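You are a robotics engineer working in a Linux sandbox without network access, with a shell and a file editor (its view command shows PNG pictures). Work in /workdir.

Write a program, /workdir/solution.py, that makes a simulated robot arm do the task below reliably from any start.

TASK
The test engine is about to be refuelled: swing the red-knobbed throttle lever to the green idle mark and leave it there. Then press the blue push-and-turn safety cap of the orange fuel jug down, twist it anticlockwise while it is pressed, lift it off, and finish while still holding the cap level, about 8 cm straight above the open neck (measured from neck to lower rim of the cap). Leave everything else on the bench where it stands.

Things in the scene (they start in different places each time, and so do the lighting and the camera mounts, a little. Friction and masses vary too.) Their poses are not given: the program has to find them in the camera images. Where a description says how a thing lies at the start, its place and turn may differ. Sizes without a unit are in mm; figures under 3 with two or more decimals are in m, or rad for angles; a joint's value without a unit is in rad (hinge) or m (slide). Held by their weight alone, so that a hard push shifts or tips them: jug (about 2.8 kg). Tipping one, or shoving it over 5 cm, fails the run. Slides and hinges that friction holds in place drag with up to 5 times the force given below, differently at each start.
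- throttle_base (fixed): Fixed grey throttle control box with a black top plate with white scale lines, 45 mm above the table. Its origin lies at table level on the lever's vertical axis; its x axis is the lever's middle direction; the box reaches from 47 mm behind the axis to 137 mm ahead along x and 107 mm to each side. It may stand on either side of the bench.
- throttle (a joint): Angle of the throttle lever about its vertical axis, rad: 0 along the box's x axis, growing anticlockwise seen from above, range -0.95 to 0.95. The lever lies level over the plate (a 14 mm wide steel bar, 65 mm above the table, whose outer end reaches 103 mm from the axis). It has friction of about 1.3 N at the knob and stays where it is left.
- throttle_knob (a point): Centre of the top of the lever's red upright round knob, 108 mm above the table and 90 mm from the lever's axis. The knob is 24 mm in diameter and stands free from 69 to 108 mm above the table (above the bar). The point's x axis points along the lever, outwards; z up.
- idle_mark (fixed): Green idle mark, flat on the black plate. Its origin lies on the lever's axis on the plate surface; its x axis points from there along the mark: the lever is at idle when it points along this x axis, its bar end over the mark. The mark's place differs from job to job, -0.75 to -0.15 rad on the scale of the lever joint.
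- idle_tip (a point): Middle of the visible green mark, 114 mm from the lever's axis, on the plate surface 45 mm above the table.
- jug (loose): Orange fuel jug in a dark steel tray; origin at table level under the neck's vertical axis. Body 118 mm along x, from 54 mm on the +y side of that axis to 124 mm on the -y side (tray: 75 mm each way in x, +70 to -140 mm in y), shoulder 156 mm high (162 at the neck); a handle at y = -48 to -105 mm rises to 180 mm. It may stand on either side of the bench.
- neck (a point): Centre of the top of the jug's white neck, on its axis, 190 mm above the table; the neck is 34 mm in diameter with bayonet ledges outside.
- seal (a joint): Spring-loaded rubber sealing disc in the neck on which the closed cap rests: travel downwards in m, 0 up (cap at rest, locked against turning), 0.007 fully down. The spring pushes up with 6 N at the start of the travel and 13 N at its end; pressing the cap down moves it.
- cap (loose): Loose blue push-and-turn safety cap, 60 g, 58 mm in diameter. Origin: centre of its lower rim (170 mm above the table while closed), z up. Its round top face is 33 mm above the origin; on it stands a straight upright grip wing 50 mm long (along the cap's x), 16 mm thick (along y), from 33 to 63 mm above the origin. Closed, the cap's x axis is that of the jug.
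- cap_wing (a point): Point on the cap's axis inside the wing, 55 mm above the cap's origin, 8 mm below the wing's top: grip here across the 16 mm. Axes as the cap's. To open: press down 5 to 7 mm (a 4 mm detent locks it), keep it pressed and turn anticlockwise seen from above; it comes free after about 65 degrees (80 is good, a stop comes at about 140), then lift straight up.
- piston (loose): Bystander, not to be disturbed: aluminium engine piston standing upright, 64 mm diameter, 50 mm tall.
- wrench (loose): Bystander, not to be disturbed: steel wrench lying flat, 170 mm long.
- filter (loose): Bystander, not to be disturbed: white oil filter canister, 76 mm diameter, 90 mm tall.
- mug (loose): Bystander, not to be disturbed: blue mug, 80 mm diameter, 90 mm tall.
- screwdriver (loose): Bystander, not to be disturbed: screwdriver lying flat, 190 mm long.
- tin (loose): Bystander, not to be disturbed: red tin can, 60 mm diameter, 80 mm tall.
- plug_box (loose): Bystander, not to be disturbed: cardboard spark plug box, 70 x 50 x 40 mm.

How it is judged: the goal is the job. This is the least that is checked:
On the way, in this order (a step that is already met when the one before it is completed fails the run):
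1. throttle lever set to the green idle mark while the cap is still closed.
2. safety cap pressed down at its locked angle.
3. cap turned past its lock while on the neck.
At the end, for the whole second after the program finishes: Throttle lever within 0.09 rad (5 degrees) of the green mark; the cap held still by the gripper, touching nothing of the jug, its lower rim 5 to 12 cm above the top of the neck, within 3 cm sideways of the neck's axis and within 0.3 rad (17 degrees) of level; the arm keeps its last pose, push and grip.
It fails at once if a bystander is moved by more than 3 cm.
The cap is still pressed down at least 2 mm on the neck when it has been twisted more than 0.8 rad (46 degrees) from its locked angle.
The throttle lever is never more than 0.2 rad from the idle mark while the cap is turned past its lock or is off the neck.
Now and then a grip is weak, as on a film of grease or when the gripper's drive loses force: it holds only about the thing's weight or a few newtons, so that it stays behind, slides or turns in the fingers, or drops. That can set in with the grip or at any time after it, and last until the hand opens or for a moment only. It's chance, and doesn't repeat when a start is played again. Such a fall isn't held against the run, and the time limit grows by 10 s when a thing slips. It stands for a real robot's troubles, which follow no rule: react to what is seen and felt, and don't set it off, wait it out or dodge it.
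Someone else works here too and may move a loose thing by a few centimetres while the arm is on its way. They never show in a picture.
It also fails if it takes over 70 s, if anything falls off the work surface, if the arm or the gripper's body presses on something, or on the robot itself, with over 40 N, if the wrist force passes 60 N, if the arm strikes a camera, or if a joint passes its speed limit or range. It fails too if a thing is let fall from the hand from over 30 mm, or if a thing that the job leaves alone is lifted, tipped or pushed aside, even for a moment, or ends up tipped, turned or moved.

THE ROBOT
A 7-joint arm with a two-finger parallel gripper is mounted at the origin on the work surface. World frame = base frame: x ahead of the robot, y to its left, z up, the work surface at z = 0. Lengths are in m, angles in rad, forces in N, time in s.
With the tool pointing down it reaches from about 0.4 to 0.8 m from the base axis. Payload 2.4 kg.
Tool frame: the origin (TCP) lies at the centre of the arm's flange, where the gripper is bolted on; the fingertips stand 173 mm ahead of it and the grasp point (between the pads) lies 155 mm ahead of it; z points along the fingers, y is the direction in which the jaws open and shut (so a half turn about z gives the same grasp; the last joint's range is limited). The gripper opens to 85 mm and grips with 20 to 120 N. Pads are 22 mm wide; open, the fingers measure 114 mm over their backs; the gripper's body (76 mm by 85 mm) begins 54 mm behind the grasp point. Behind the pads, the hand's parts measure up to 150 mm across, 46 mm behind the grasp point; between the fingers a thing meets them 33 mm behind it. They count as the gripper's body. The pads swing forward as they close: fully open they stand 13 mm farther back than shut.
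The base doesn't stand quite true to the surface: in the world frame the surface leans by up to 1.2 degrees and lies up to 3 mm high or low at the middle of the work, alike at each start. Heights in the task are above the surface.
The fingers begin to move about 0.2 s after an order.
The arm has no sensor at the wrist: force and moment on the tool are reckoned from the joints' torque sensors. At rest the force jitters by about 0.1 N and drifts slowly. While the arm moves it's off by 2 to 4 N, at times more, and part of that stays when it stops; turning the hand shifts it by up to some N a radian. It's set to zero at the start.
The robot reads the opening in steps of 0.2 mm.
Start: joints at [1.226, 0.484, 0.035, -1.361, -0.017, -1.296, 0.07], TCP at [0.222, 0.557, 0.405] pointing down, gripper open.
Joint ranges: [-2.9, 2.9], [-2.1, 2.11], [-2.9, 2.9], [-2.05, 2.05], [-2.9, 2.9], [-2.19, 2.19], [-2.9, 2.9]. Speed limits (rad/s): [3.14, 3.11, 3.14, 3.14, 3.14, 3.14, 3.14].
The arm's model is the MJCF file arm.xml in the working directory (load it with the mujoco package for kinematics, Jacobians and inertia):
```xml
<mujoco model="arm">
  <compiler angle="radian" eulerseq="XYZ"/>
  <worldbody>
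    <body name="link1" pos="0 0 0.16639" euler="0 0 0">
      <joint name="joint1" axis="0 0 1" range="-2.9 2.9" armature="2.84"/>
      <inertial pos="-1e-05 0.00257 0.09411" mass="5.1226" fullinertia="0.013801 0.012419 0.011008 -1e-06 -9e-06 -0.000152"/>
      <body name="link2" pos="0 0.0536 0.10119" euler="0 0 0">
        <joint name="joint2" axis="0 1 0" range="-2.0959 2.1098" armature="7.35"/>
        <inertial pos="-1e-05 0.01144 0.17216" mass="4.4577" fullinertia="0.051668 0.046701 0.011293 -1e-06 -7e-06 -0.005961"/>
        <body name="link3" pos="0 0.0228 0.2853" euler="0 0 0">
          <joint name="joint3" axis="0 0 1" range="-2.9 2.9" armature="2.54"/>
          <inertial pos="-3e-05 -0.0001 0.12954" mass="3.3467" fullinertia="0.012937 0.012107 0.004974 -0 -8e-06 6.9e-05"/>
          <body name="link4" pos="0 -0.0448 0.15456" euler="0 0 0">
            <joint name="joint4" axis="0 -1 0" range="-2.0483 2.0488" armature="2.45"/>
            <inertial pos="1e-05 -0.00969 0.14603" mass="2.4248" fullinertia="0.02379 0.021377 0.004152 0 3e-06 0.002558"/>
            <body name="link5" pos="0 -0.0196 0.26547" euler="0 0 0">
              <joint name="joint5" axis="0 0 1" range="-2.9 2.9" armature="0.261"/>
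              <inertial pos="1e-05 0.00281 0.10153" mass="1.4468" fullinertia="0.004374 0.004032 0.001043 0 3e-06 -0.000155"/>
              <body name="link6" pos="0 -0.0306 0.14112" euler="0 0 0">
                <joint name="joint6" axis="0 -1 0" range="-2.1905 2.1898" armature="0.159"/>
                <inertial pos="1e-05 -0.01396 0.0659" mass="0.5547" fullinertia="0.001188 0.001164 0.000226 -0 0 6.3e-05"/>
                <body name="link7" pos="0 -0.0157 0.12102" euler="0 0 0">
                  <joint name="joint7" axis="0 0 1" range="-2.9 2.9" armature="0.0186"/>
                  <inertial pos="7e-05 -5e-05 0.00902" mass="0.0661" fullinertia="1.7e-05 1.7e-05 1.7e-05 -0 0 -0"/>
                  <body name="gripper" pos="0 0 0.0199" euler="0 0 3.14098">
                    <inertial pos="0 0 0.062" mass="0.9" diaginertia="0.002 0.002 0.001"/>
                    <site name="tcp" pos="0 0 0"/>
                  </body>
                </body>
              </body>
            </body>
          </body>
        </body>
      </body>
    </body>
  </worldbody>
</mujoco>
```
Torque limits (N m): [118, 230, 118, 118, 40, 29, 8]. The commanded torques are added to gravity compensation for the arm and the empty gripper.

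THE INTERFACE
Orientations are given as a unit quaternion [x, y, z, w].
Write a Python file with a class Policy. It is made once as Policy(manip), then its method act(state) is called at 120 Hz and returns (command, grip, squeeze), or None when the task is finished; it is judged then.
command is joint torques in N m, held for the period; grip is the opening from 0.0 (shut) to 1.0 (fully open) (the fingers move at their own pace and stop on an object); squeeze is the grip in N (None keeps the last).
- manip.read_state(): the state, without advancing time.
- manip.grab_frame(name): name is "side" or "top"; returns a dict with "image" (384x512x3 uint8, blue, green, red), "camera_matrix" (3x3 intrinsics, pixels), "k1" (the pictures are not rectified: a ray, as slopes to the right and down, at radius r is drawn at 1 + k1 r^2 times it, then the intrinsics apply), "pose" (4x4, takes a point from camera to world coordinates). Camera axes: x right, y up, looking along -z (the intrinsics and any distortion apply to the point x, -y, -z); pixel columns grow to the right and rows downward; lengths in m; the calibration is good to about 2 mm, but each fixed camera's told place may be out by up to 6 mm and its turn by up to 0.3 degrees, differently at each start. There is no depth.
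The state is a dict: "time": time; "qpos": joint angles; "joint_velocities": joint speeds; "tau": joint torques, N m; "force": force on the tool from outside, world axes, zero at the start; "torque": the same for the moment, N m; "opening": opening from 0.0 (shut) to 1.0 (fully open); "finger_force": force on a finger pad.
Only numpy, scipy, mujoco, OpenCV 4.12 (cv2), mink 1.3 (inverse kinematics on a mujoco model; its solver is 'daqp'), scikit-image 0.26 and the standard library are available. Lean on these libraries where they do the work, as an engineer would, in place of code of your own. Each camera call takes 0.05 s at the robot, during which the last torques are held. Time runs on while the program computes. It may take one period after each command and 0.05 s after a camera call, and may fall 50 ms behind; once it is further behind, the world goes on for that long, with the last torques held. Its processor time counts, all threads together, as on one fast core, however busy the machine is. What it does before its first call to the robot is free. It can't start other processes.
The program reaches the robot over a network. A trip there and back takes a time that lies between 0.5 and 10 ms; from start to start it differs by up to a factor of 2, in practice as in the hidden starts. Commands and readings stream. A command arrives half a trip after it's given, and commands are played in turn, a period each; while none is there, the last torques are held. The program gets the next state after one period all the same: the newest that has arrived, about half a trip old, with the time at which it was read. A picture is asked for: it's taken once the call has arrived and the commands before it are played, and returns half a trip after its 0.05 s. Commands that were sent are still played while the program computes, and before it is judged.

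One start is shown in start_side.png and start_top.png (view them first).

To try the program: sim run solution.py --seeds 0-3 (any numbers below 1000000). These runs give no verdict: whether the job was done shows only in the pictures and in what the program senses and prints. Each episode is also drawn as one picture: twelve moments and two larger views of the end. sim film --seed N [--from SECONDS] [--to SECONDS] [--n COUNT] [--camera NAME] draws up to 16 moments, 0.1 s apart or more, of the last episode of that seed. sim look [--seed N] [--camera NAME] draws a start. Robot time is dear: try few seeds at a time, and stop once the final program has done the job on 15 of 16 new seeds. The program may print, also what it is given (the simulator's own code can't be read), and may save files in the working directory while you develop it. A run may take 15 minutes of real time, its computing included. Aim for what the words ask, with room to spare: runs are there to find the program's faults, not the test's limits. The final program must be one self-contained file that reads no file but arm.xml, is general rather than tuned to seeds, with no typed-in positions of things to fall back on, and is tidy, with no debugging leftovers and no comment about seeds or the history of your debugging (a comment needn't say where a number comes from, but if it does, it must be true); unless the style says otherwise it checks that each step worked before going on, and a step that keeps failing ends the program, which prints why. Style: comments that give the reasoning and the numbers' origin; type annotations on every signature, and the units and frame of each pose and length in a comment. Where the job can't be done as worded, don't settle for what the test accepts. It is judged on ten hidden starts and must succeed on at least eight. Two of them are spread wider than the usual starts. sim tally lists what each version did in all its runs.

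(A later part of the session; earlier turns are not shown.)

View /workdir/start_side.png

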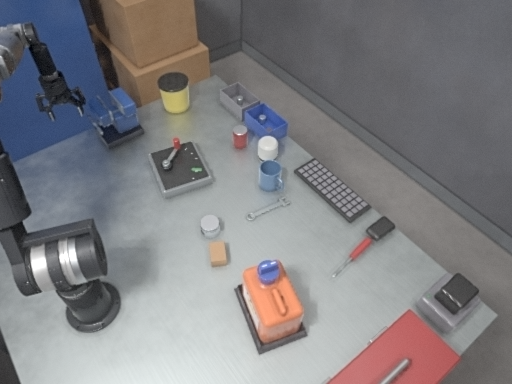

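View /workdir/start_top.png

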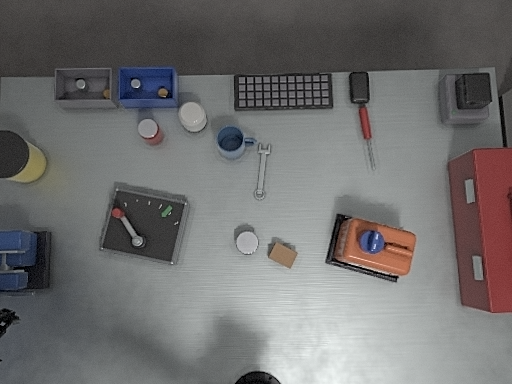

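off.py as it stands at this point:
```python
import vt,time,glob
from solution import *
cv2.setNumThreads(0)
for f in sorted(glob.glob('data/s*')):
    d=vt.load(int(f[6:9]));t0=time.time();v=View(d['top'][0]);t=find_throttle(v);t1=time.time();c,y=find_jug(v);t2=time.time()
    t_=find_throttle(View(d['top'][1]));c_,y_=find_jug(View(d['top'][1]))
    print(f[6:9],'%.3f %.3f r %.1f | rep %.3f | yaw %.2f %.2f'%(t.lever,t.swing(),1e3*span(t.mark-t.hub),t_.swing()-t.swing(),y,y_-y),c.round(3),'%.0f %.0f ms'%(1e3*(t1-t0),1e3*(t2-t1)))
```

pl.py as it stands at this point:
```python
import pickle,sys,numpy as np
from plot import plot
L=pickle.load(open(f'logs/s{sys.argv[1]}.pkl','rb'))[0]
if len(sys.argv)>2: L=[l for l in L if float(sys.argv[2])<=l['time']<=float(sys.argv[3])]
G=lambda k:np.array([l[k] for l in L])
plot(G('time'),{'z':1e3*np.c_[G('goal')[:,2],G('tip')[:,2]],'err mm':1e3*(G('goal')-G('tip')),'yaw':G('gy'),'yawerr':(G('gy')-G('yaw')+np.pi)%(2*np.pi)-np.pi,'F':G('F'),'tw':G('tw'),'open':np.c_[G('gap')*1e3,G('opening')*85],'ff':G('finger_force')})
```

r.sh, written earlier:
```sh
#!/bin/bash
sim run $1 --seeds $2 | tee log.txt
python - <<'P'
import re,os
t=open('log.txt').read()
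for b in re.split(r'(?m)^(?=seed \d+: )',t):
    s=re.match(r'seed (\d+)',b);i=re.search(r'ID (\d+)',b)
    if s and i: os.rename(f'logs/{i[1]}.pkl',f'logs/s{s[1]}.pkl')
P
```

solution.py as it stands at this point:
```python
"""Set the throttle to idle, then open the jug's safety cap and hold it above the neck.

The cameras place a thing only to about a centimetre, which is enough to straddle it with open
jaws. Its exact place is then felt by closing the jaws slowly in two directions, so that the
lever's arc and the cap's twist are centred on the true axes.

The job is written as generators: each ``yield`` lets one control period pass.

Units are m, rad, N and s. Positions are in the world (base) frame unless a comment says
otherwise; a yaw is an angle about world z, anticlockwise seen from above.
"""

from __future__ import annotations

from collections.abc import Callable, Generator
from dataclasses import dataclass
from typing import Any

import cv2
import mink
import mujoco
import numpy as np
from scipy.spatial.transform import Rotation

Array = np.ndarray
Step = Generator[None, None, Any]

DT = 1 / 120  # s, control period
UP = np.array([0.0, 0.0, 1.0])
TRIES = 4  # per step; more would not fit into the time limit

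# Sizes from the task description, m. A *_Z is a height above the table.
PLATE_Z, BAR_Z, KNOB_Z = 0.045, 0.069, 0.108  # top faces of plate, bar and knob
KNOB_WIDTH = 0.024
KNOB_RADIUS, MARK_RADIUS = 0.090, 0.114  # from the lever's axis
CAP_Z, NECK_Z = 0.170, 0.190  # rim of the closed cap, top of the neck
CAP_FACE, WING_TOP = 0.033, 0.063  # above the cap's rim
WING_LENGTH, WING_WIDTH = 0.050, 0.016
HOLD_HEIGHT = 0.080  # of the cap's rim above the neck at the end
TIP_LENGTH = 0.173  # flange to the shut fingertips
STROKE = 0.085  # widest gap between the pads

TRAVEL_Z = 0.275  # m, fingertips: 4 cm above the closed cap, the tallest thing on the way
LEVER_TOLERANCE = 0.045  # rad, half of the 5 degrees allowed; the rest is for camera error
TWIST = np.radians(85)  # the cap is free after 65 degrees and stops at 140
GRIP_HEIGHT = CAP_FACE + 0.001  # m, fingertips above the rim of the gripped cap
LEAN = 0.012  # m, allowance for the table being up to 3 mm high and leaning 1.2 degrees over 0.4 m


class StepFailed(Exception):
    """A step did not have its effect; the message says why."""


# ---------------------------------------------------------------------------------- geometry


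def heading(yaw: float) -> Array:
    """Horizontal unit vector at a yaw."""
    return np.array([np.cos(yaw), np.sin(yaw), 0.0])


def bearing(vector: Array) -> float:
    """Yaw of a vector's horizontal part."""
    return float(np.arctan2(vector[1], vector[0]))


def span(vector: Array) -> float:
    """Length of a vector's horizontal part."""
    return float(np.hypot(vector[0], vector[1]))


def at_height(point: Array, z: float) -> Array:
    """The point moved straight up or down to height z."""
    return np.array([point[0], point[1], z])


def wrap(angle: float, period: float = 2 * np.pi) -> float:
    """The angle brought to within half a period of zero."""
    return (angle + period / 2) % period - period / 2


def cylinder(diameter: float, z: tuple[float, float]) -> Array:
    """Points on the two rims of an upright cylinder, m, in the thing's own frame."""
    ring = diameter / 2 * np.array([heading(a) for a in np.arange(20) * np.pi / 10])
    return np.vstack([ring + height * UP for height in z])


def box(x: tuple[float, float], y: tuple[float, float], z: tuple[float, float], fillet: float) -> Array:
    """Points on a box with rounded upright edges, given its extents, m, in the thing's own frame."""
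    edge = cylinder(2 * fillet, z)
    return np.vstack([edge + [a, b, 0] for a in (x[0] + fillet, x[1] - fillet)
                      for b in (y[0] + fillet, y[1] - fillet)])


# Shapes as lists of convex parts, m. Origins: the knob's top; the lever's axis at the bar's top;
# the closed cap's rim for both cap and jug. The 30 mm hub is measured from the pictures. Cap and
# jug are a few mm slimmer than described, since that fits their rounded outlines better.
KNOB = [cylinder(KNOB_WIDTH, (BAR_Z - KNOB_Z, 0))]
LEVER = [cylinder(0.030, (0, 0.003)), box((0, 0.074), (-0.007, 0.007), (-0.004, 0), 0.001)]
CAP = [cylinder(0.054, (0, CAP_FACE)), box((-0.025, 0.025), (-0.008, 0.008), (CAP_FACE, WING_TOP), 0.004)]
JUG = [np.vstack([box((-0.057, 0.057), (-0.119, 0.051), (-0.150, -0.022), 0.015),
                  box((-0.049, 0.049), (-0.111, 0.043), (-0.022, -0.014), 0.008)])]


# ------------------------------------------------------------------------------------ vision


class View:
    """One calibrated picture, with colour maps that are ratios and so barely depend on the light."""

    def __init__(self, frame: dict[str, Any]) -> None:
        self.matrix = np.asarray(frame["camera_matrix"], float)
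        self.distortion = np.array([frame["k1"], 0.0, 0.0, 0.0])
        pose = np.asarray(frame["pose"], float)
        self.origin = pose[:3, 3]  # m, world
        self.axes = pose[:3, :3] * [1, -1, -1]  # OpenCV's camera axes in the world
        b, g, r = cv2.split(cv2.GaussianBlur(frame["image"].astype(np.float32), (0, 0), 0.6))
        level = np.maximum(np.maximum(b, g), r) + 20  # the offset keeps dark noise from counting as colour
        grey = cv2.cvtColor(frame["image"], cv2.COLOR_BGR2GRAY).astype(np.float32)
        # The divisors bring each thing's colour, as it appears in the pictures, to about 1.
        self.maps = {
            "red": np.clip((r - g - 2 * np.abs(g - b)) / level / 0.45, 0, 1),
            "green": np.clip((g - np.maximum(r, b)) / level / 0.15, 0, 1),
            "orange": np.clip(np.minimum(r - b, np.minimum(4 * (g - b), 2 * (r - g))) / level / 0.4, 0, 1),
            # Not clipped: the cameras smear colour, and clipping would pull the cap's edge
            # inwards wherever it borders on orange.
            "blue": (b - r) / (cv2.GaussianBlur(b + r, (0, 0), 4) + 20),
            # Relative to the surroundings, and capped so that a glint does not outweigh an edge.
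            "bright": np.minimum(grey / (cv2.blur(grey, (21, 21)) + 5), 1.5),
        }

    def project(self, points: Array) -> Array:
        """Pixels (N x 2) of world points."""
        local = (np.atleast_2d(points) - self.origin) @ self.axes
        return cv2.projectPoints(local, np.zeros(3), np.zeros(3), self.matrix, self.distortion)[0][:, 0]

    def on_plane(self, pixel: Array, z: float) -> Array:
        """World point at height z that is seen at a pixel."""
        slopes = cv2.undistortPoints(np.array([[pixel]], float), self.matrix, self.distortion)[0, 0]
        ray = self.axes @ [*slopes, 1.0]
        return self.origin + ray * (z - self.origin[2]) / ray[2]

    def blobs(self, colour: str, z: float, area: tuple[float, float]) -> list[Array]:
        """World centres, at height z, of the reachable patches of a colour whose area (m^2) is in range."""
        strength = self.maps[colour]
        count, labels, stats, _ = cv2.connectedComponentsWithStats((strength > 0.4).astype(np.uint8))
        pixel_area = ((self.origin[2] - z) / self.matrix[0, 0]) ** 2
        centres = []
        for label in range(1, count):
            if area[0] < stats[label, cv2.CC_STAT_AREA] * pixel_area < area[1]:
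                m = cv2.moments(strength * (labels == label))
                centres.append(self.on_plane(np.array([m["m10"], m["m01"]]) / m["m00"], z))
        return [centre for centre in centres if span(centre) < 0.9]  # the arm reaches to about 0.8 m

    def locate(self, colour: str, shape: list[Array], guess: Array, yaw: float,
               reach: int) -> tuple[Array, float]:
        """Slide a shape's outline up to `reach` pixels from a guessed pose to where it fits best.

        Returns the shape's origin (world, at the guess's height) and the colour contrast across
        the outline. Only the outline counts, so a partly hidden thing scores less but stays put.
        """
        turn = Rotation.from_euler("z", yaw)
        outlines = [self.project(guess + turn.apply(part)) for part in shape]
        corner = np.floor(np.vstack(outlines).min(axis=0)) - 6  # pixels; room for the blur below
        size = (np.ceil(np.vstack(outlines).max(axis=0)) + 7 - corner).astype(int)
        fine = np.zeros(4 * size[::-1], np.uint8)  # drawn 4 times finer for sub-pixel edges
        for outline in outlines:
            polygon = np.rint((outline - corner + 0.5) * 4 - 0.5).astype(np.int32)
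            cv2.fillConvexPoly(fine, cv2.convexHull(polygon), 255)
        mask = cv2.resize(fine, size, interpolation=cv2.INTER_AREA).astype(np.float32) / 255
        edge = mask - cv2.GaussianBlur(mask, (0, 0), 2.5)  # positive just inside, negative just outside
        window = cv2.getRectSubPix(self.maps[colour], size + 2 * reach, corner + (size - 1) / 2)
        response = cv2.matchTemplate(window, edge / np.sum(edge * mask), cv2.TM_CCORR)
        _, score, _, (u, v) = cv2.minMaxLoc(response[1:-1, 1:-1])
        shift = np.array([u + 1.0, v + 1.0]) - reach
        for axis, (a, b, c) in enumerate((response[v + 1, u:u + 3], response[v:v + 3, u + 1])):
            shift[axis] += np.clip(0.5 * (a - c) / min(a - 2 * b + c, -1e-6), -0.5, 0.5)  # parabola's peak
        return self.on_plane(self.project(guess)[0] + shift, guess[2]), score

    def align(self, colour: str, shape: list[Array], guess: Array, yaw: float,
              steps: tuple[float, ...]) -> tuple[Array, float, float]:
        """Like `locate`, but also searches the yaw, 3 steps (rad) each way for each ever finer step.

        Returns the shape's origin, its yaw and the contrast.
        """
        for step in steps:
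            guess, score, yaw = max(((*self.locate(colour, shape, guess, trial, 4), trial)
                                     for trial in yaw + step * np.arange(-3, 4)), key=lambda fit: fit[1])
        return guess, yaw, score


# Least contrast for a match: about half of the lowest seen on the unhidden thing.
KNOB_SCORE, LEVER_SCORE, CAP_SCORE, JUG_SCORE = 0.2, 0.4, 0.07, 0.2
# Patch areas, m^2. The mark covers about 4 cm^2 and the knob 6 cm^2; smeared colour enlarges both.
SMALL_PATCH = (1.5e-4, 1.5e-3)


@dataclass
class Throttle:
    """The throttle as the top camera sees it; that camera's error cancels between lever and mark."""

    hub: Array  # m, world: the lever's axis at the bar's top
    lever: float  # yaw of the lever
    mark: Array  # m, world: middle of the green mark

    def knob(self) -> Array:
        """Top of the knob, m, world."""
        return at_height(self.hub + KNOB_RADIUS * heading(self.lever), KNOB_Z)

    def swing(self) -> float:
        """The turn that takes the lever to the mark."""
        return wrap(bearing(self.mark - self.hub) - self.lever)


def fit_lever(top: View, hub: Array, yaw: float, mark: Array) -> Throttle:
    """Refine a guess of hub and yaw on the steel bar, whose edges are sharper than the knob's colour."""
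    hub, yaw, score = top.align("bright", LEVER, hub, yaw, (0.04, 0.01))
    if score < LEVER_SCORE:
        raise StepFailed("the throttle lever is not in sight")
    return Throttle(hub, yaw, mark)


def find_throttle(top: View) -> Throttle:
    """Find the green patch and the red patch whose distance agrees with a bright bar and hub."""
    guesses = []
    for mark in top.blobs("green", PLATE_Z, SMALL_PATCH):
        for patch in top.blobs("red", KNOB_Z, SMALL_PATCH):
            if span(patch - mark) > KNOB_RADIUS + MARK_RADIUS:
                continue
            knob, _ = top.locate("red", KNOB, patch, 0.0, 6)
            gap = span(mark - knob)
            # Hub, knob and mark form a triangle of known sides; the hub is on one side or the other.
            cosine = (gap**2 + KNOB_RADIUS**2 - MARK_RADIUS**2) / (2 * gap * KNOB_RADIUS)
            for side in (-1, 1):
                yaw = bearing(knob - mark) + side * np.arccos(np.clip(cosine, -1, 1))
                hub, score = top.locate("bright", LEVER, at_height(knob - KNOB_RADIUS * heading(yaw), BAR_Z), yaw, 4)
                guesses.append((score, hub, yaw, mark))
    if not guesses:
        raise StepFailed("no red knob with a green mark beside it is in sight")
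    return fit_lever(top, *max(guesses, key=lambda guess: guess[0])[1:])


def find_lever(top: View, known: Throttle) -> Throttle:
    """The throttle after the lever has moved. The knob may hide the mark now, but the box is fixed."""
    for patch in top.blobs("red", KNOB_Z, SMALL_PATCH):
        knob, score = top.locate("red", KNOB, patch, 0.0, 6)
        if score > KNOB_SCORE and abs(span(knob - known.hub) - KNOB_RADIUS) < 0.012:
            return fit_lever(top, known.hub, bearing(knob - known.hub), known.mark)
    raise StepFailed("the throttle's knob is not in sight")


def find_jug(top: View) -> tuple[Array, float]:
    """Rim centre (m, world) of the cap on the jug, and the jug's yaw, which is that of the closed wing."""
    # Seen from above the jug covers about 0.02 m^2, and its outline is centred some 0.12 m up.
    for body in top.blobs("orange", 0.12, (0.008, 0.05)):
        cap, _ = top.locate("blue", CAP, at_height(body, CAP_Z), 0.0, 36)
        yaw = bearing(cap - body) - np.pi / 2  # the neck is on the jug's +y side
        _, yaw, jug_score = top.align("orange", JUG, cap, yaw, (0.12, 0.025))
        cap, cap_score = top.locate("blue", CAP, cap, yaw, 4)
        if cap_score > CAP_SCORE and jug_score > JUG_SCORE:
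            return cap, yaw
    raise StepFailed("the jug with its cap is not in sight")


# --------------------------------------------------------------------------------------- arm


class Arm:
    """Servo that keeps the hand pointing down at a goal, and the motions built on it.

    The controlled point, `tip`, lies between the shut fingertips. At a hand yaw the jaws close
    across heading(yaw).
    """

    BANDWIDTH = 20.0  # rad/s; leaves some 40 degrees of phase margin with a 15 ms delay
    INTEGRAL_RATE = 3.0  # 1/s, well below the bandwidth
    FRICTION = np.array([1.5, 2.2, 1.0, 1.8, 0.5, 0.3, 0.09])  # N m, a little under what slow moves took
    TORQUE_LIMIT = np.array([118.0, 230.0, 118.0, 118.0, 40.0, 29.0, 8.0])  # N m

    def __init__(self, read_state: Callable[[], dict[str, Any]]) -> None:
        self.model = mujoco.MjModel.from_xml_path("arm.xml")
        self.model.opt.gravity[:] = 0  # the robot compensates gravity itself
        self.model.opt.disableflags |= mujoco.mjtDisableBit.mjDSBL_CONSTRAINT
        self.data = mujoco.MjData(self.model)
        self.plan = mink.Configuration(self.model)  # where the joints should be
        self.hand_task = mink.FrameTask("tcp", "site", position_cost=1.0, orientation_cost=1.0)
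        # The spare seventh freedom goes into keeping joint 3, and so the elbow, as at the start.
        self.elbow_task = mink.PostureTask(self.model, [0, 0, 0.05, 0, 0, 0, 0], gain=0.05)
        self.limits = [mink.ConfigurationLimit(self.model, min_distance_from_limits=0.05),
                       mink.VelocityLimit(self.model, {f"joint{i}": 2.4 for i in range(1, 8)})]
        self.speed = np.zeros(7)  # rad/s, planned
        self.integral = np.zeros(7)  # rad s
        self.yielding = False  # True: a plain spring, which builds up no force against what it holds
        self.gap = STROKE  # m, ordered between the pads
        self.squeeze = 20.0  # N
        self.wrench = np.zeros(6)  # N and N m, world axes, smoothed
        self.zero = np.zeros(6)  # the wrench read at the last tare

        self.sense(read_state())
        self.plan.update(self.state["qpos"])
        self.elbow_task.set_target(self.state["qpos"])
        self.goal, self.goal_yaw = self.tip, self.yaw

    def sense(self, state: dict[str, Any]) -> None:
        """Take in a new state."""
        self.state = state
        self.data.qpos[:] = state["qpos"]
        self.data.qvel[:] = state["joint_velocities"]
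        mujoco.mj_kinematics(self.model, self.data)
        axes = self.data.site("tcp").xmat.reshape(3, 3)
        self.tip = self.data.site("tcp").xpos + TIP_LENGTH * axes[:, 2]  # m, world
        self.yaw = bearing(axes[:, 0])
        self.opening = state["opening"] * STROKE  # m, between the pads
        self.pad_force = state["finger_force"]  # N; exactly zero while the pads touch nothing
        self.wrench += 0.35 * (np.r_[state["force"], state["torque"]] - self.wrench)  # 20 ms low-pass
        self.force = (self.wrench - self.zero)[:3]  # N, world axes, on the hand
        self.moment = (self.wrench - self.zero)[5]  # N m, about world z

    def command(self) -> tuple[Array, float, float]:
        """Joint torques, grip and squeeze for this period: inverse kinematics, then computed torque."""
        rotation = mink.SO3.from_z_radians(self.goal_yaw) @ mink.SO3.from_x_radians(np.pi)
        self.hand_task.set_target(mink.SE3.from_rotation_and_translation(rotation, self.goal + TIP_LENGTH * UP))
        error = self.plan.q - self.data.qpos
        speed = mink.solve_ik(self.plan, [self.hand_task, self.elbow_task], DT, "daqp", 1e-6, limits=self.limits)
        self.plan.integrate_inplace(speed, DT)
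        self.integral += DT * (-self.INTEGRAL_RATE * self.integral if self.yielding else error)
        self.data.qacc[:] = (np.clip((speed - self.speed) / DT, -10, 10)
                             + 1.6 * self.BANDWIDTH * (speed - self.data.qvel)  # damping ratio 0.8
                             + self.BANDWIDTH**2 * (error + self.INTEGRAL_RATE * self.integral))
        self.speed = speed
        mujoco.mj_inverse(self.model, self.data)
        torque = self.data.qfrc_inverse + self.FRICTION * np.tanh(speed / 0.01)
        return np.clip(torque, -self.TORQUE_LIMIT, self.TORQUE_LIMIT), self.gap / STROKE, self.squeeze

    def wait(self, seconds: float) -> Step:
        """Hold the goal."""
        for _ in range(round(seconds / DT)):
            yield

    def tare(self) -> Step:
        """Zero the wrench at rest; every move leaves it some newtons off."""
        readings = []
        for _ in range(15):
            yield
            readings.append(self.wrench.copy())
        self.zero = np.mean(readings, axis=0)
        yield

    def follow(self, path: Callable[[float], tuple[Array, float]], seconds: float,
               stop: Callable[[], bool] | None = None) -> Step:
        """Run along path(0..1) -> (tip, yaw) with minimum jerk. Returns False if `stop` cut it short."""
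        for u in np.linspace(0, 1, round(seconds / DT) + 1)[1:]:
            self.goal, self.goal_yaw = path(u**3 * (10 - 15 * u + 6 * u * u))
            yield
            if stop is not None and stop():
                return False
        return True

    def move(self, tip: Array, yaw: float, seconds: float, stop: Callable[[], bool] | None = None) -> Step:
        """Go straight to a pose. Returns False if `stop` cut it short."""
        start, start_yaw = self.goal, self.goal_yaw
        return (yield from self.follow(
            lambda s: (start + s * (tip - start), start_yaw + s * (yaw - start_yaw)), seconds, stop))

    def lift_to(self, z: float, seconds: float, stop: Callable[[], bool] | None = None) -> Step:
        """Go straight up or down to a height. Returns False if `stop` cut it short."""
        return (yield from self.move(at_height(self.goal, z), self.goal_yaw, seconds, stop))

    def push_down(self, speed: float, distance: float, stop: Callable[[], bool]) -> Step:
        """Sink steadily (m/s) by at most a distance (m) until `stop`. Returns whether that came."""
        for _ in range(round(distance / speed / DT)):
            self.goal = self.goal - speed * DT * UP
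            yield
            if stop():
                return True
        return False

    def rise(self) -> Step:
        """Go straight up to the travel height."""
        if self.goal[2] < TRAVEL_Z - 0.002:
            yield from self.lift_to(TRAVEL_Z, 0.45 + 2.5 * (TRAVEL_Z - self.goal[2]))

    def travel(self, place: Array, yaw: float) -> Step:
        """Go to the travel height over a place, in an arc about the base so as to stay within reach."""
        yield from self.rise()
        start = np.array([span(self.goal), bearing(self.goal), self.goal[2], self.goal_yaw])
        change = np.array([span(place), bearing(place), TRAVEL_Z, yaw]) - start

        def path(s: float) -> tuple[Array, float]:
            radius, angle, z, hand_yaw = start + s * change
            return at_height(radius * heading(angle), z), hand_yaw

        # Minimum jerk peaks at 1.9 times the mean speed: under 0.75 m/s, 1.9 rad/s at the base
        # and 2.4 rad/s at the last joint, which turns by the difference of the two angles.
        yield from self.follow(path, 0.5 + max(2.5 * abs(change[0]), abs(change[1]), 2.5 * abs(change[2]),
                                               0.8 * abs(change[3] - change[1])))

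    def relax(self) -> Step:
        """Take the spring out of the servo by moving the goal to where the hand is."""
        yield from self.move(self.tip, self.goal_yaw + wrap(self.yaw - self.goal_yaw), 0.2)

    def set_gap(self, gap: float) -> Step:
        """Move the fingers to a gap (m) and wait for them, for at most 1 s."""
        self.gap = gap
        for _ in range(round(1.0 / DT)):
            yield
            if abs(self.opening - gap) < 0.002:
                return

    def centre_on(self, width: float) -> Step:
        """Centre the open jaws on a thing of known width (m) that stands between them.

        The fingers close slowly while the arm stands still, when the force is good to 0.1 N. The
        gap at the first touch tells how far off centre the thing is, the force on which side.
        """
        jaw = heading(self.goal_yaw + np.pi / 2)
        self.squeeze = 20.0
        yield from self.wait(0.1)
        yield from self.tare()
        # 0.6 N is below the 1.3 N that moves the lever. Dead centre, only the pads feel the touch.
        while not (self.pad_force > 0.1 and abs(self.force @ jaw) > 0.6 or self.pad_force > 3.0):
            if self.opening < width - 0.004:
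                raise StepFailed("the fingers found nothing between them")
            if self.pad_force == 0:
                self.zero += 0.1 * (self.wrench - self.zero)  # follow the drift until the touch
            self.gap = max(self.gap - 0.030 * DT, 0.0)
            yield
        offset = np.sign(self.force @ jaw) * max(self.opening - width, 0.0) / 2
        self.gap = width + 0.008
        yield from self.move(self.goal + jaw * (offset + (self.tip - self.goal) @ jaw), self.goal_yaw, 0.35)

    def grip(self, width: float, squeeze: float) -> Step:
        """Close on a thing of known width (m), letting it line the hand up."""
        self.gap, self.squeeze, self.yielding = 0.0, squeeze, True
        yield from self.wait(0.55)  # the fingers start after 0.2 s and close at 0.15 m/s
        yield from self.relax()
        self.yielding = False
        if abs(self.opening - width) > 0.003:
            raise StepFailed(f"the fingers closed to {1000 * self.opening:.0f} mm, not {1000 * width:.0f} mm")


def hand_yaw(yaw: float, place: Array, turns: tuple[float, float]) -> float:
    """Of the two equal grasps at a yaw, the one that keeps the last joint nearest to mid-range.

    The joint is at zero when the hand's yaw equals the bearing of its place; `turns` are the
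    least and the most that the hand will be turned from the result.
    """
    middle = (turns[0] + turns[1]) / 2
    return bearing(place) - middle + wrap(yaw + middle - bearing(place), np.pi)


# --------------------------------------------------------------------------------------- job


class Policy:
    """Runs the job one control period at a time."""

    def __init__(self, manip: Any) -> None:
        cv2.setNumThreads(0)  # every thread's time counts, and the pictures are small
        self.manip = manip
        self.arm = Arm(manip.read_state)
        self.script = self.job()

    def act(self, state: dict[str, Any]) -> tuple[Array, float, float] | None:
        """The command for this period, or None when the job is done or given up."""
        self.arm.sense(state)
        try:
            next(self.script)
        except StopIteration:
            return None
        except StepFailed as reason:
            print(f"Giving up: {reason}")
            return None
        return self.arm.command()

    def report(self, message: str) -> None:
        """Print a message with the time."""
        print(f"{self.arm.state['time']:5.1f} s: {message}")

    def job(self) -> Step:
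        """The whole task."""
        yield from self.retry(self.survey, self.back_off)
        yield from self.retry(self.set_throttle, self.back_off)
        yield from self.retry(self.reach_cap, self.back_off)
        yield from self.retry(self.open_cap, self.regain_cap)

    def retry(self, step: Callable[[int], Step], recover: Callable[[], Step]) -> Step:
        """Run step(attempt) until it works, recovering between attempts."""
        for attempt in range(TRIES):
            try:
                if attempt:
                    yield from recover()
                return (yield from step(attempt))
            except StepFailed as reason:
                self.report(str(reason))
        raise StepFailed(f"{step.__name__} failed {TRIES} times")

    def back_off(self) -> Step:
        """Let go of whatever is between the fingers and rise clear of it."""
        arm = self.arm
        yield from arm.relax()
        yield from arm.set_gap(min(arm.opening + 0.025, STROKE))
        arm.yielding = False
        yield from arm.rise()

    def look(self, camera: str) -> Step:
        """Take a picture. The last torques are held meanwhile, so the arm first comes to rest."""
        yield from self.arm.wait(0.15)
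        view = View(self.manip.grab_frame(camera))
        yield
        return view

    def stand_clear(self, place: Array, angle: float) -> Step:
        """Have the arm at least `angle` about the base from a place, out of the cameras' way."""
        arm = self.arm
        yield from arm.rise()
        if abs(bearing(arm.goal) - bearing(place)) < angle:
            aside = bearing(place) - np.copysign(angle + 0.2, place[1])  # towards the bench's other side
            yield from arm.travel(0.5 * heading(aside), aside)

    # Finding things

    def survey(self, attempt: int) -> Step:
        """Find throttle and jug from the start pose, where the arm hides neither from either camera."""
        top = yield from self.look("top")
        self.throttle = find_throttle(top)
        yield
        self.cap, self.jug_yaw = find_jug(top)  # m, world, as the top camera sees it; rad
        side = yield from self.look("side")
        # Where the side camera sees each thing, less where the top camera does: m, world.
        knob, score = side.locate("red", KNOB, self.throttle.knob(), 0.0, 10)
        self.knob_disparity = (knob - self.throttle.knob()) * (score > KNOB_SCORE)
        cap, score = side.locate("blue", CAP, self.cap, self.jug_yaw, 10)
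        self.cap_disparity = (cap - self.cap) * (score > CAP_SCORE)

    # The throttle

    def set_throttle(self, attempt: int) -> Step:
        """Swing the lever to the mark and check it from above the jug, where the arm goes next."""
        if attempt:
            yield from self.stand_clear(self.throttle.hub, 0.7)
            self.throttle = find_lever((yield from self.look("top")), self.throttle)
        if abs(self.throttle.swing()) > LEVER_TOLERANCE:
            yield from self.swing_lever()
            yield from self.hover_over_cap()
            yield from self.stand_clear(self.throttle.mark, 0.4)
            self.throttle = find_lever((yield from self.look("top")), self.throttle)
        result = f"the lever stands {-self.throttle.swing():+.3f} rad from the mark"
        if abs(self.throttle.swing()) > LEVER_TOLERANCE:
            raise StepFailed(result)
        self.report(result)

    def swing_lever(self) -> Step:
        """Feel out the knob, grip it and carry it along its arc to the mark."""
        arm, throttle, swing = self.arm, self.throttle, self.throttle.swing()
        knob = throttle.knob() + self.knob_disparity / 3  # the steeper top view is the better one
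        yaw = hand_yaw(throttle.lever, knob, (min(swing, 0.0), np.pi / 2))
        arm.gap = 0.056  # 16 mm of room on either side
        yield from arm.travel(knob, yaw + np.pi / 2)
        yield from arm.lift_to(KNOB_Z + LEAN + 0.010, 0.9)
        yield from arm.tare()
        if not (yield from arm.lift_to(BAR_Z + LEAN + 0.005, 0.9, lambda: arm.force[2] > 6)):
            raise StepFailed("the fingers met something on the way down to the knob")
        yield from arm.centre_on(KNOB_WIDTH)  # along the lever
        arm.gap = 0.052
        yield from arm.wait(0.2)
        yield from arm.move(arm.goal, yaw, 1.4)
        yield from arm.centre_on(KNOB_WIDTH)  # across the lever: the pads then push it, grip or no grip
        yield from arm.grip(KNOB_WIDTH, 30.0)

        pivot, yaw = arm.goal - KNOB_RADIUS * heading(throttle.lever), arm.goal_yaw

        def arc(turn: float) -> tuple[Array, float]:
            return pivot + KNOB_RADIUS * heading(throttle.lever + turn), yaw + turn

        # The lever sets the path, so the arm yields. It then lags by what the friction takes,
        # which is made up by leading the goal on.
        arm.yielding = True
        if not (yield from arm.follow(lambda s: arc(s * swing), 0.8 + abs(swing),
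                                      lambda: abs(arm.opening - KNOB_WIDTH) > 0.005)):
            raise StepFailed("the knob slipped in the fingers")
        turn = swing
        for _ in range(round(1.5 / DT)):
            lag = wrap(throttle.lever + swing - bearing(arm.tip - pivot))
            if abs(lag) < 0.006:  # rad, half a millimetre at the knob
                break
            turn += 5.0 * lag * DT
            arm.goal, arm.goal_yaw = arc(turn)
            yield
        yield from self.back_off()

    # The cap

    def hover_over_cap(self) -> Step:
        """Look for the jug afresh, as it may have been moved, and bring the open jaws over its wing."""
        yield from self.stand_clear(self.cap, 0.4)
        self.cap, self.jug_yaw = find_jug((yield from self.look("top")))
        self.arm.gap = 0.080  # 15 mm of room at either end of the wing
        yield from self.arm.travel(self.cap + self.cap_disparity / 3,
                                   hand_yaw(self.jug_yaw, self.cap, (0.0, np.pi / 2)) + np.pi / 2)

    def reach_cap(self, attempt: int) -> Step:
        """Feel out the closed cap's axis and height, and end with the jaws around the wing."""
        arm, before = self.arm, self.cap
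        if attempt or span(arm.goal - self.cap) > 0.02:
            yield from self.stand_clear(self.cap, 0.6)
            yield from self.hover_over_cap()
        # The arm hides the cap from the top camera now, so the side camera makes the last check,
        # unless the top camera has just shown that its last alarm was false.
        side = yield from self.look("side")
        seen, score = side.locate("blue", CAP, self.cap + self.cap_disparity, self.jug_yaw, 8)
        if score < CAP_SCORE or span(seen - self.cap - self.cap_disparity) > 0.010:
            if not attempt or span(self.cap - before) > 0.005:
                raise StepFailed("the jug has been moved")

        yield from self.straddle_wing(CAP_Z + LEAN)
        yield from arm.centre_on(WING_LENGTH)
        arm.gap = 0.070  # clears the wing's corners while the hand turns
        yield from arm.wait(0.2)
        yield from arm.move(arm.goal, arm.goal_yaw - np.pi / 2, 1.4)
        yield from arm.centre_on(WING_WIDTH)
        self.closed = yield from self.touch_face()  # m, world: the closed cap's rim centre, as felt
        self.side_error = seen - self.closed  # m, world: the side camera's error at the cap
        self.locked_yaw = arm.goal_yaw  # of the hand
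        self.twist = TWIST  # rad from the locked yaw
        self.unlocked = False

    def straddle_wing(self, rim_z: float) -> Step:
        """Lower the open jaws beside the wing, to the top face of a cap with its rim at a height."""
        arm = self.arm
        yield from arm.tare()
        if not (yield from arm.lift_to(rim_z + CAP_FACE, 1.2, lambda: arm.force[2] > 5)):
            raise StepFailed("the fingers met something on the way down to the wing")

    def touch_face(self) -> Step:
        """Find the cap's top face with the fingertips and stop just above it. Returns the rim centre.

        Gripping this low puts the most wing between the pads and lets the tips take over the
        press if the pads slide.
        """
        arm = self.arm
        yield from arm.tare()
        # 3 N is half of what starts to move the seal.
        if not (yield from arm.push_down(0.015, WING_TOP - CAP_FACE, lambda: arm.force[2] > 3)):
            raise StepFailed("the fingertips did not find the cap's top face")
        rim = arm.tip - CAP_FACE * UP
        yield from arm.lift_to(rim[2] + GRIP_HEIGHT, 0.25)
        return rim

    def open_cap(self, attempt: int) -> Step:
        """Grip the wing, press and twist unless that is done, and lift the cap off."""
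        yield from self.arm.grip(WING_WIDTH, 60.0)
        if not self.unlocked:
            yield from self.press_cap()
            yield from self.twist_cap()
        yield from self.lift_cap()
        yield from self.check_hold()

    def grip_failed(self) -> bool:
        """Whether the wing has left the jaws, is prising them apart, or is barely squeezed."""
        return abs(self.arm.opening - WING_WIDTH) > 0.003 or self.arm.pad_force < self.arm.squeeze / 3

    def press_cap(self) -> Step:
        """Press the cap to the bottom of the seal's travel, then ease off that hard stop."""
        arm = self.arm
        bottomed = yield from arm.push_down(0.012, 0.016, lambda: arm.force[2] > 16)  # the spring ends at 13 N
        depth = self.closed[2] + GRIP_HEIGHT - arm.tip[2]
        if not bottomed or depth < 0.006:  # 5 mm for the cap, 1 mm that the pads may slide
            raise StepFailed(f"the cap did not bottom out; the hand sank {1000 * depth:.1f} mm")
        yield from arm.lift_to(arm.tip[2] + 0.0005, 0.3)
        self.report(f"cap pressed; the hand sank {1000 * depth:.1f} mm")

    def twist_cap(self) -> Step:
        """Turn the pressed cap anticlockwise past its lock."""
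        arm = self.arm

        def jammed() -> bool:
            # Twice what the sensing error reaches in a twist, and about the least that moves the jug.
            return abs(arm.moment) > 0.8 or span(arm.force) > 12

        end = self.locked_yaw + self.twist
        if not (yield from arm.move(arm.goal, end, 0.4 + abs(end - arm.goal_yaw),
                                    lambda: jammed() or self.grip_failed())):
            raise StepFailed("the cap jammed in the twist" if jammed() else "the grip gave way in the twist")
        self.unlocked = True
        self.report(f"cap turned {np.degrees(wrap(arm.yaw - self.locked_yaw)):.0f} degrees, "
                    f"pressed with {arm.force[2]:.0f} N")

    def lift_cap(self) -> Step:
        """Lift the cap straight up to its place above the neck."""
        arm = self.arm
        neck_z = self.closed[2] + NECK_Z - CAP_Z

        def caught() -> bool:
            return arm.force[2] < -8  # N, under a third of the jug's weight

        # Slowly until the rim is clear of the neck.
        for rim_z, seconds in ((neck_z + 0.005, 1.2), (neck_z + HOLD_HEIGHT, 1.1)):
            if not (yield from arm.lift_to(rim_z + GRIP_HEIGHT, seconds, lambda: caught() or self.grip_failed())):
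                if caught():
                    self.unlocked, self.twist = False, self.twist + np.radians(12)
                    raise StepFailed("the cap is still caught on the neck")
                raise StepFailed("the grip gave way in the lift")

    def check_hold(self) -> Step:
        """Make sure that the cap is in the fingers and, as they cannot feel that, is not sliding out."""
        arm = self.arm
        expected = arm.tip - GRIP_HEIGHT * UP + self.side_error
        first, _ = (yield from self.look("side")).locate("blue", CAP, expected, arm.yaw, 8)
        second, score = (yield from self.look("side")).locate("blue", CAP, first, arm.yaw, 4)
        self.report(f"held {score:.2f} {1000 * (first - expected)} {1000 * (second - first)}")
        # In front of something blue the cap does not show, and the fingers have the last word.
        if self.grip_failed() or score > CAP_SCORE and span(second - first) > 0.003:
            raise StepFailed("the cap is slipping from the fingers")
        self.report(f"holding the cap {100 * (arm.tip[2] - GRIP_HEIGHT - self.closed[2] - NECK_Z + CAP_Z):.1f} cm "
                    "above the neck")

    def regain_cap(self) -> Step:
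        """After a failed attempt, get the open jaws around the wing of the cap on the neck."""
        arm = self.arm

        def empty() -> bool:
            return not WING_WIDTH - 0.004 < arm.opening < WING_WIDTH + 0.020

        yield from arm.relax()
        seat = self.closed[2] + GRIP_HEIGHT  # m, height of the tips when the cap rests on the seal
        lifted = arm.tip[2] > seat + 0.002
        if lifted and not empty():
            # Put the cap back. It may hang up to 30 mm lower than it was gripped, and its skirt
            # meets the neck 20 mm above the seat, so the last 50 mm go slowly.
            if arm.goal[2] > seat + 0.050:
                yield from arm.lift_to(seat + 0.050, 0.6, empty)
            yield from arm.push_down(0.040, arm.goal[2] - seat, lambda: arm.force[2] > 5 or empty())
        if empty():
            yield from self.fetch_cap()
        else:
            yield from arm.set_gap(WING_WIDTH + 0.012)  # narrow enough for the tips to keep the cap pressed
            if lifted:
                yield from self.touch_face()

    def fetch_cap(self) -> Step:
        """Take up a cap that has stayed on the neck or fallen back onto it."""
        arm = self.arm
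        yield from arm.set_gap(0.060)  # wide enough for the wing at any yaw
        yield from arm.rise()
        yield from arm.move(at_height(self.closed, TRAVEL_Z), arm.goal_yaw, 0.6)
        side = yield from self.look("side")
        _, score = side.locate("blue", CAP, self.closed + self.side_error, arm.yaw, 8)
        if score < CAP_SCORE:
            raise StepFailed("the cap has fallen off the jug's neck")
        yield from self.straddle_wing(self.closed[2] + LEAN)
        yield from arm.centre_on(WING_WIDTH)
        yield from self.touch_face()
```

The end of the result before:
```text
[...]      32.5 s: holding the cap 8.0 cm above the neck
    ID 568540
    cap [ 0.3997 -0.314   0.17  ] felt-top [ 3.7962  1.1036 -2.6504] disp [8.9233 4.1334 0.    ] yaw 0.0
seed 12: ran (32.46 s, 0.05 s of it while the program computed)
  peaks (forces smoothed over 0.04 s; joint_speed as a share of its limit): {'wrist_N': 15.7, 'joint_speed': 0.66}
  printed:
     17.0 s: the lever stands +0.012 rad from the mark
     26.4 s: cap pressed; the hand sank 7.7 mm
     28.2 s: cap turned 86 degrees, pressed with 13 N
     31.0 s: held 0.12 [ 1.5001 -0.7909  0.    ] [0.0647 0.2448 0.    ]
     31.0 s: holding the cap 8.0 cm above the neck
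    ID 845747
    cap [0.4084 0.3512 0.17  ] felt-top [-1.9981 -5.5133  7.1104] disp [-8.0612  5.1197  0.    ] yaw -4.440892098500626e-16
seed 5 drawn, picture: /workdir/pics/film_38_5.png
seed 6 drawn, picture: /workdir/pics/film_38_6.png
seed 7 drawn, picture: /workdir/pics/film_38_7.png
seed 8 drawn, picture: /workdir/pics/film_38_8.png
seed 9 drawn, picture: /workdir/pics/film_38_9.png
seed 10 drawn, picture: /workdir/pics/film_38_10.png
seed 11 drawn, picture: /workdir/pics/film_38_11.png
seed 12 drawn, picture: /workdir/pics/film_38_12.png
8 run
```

```bash
cd /workdir; python - <<'E'
s=open('solution.py').read()
a='''            shift[axis] += np.clip(0.5 * (a - c) / min(a - 2 * b + c, -1e-6), -0.5, 0.5)  # parabola's peak
'''
b='''            step = np.clip(0.5 * (a - c) / min(a - 2 * b + c, -1e-6), -0.5, 0.5)  # to a parabola's peak
            shift[axis] += step
            score += 0.25 * (c - a) * step
'''
assert a in s;s=s.replace(a,b)
a='''cv2.cvtColor(frame["image"], cv2.COLOR_BGR2GRAY).astype(np.float32)'''
s=s.replace('''        b, g, r = cv2.split(cv2.GaussianBlur(frame["image"].astype(np.float32), (0, 0), 0.6))
''','''        image = cv2.GaussianBlur(frame["image"].astype(np.float32), (0, 0), 0.6)
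        b, g, r = cv2.split(image)
''').replace(a,'cv2.cvtColor(image, cv2.COLOR_BGR2GRAY)')
open('solution.py','w').write(s)
E
python off.py | cut -c1-60; python pl.py 6 25 32
cat > inj.py <<'E'


MODE = "@MODE@"
_Q = Policy
class Policy(_Q):
    fired = None; n = 0
    def swing_lever(s):
        if MODE == 'lever' and not s.n:
            s.n = 1; t = s.throttle; m = t.mark
            t.mark = t.hub + .114 * heading(bearing(m - t.hub) + .12)
            yield from _Q.swing_lever(s); t.mark = m
        else: yield from _Q.swing_lever(s)
    def hover_over_cap(s):
        yield from _Q.hover_over_cap(s)
        if MODE == 'lever' and s.n == 1 and s.arm.state['time'] > 22:
            s.n = 2; s.cap = s.cap + [.02, .015, 0]
            yield from s.arm.move(s.arm.goal + [.02, .015, 0], s.arm.goal_yaw, .5)
    def twist_cap(s):
        if MODE == 'caught' and not s.n: s.n = 1; s.twist = np.radians(50)
        yield from _Q.twist_cap(s)
    def act(s, st):
        a = s.arm; t = st['time']
        h = a.tip[2] - s.closed[2] - GRIP_HEIGHT if getattr(s, 'unlocked', 0) else -1
        trig = dict(weak=.06, drop=.022, high=.06).get(MODE, 9)
        if s.fired is None and h > trig - (.012 if MODE == 'drop' else 0): s.fired = t; print('inject', t)
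        on = s.fired is not None and t - s.fired < (.3 if MODE == 'weak' else .35)
        if on and MODE == 'weak': st = dict(st, finger_force=5.)
        if MODE in('drop', 'high') and s.fired is not None and .2 < t - s.fired < 1.0: st = dict(st, opening=0., finger_force=0.)
        c = _Q.act(s, st)
        if c is not None and on and MODE in('drop', 'high'): return c[0], 24 / 85, c[2]
        return c
E
for m in "lever 13" "caught 14" "weak 15" "drop 16"; do set -- $m; (cat solution.py tail.py; sed s/@MODE@/$1/ inj.py) > dev.py; echo == $1; ./r.sh dev.py $2; done
```

View /workdir/pics/plot.png

```text
000 0.807 -0.880 r 110.9 | rep 0.002 | yaw -0.35 0.03 [ 0.4 
001 0.496 -1.108 r 112.1 | rep -0.024 | yaw 0.33 -0.00 [0.39
002 0.395 -1.211 r 111.8 | rep 0.000 | yaw -0.29 -0.00 [ 0.5
003 0.440 -1.170 r 111.1 | rep -0.006 | yaw 0.11 -0.03 [0.39
004 0.581 -1.302 r 111.2 | rep 0.000 | yaw -0.30 0.00 [ 0.53
005 0.279 -1.093 r 111.2 | rep -0.016 | yaw -0.13 -0.00 [0.5
006 0.372 -1.237 r 110.1 | rep -0.004 | yaw -0.07 -0.02 [ 0.
007 0.985 -1.355 r 111.0 | rep -0.006 | yaw -0.17 -0.05 [0.4
008 0.572 -1.309 r 110.5 | rep 0.007 | yaw 0.19 -0.00 [ 0.48
009 0.480 -1.316 r 112.0 | rep 0.004 | yaw -0.23 0.02 [0.589
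010 0.947 -1.122 r 112.9 | rep -0.002 | yaw -0.23 -0.02 [ 0.
011 0.376 -0.988 r 111.0 | rep -0.003 | yaw -0.32 0.00 [ 0.4
012 0.554 -1.517 r 109.5 | rep 0.015 | yaw -0.22 0.00 [0.409
013 0.103 -1.152 r 111.2 | rep -0.004 | yaw -0.17 0.00 [0.42
014 0.691 -1.041 r 109.4 | rep 0.030 | yaw -0.06 0.00 [ 0.40
015 0.403 -0.921 r 111.3 | rep 0.001 | yaw -0.30 -0.02 [ 0.4
016 0.638 -1.372 r 110.3 | rep -0.002 | yaw -0.00 -0.00 [ 0.
017 0.774 -1.404 r 111.1 | rep 0.040 | yaw -0.10 0.02 [ 0.59
018 0.736 -0.894 r 110.5 | rep 0.003 | yaw -0.28 0.00 [0.506
019 0.617 -1.094 r 109.1 | rep 0.006 | yaw -0.34 0.05 [0.458
== lever
seed 13: ran (50.68 s, 0.12 s of it while the program computed)
  peaks (forces smoothed over 0.04 s; joint_speed as a share of its limit): {'wrist_N': 16.58, 'joint_speed': 0.66}
  printed:
     16.2 s: the lever stands +0.128 rad from the mark
     31.4 s: the lever stands +0.003 rad from the mark
     31.6 s: the jug has been moved
     44.5 s: cap pressed; the hand sank 7.6 mm
     46.4 s: cap turned 86 degrees, pressed with 12 N
     49.1 s: held 0.10 [ 3.5999  4.0612 -0.    ] [-0.3055 -0.3594  0.    ]
     49.1 s: holding the cap 8.0 cm above the neck
    ID 304298
    cap [0.4196 0.252  0.17  ] felt-top [-3.9774 -5.4481  5.6091] disp [-7.4993  0.3168  0.    ] yaw 0.0
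seed 13 drawn, picture: /workdir/pics/film_39_13.png
1 run
== caught
seed 14: ran (36.14 s, 0.05 s of it while the program computed)
  peaks (forces smoothed over 0.04 s; joint_speed as a share of its limit): {'wrist_N': 17.65, 'joint_speed': 0.66}
  printed:
     17.1 s: the lever stands +0.019 rad from the mark
     27.8 s: cap pressed; the hand sank 7.6 mm
     29.0 s: cap turned 51 degrees, pressed with 11 N
     29.4 s: the cap is still caught on the neck
     31.3 s: cap pressed; the hand sank 7.5 mm
     31.9 s: cap turned 62 degrees, pressed with 12 N
     34.7 s: held 0.11 [0.6547 0.7027 0.    ] [-0.49   -0.4485  0.    ]
     34.7 s: holding the cap 8.0 cm above the neck
    ID 998798
    cap [ 0.4038 -0.3039  0.17  ] felt-top [ 0.9846 -1.5567 -2.7106] disp [-0.0458 -4.274   0.    ] yaw 0.0
seed 14 drawn, picture: /workdir/pics/film_40_14.png
1 run
== weak
seed 15: ran (38.6 s, 0.11 s of it while the program computed)
  peaks (forces smoothed over 0.04 s; joint_speed as a share of its limit): {'wrist_N': 16.85, 'joint_speed': 0.66}
  printed:
     16.8 s: the lever stands +0.008 rad from the mark
     27.1 s: cap pressed; the hand sank 7.6 mm
     29.0 s: cap turned 86 degrees, pressed with 11 N
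    inject 30.75
     30.8 s: the grip gave way in the lift
     37.1 s: held 0.13 [ 0.3831 -3.4113  0.    ] [-0.0788  0.2196  0.    ]
     37.1 s: holding the cap 8.0 cm above the neck
    ID 618632
    cap [ 0.4691 -0.152   0.17  ] felt-top [ 0.199  -1.5008  0.1136] disp [-4.3762 -2.2165  0.    ] yaw 2.220446049250313e-16
seed 15 drawn, picture: /workdir/pics/film_41_15.png
1 run
== drop
seed 16: ran (43.06 s, 0.08 s of it while the program computed)
  peaks (forces smoothed over 0.04 s; joint_speed as a share of its limit): {'wrist_N': 17.41, 'joint_speed': 0.66}
  printed:
     18.1 s: the lever stands +0.028 rad from the mark
     28.4 s: cap pressed; the hand sank 7.6 mm
     30.2 s: cap turned 86 degrees, pressed with 11 N
    inject 30.8917
     31.1 s: the grip gave way in the lift
     41.6 s: held 0.13 [-0.4861 -0.6331  0.    ] [-0.2853 -0.1705  0.    ]
     41.6 s: holding the cap 8.0 cm above the neck
    ID 970544
    cap [ 0.3956 -0.2669  0.17  ] felt-top [ 2.8237  5.3693 -2.0935] disp [5.6597 2.8132 0.    ] yaw 0.0
seed 16 drawn, picture: /workdir/pics/film_42_16.png
1 run
```

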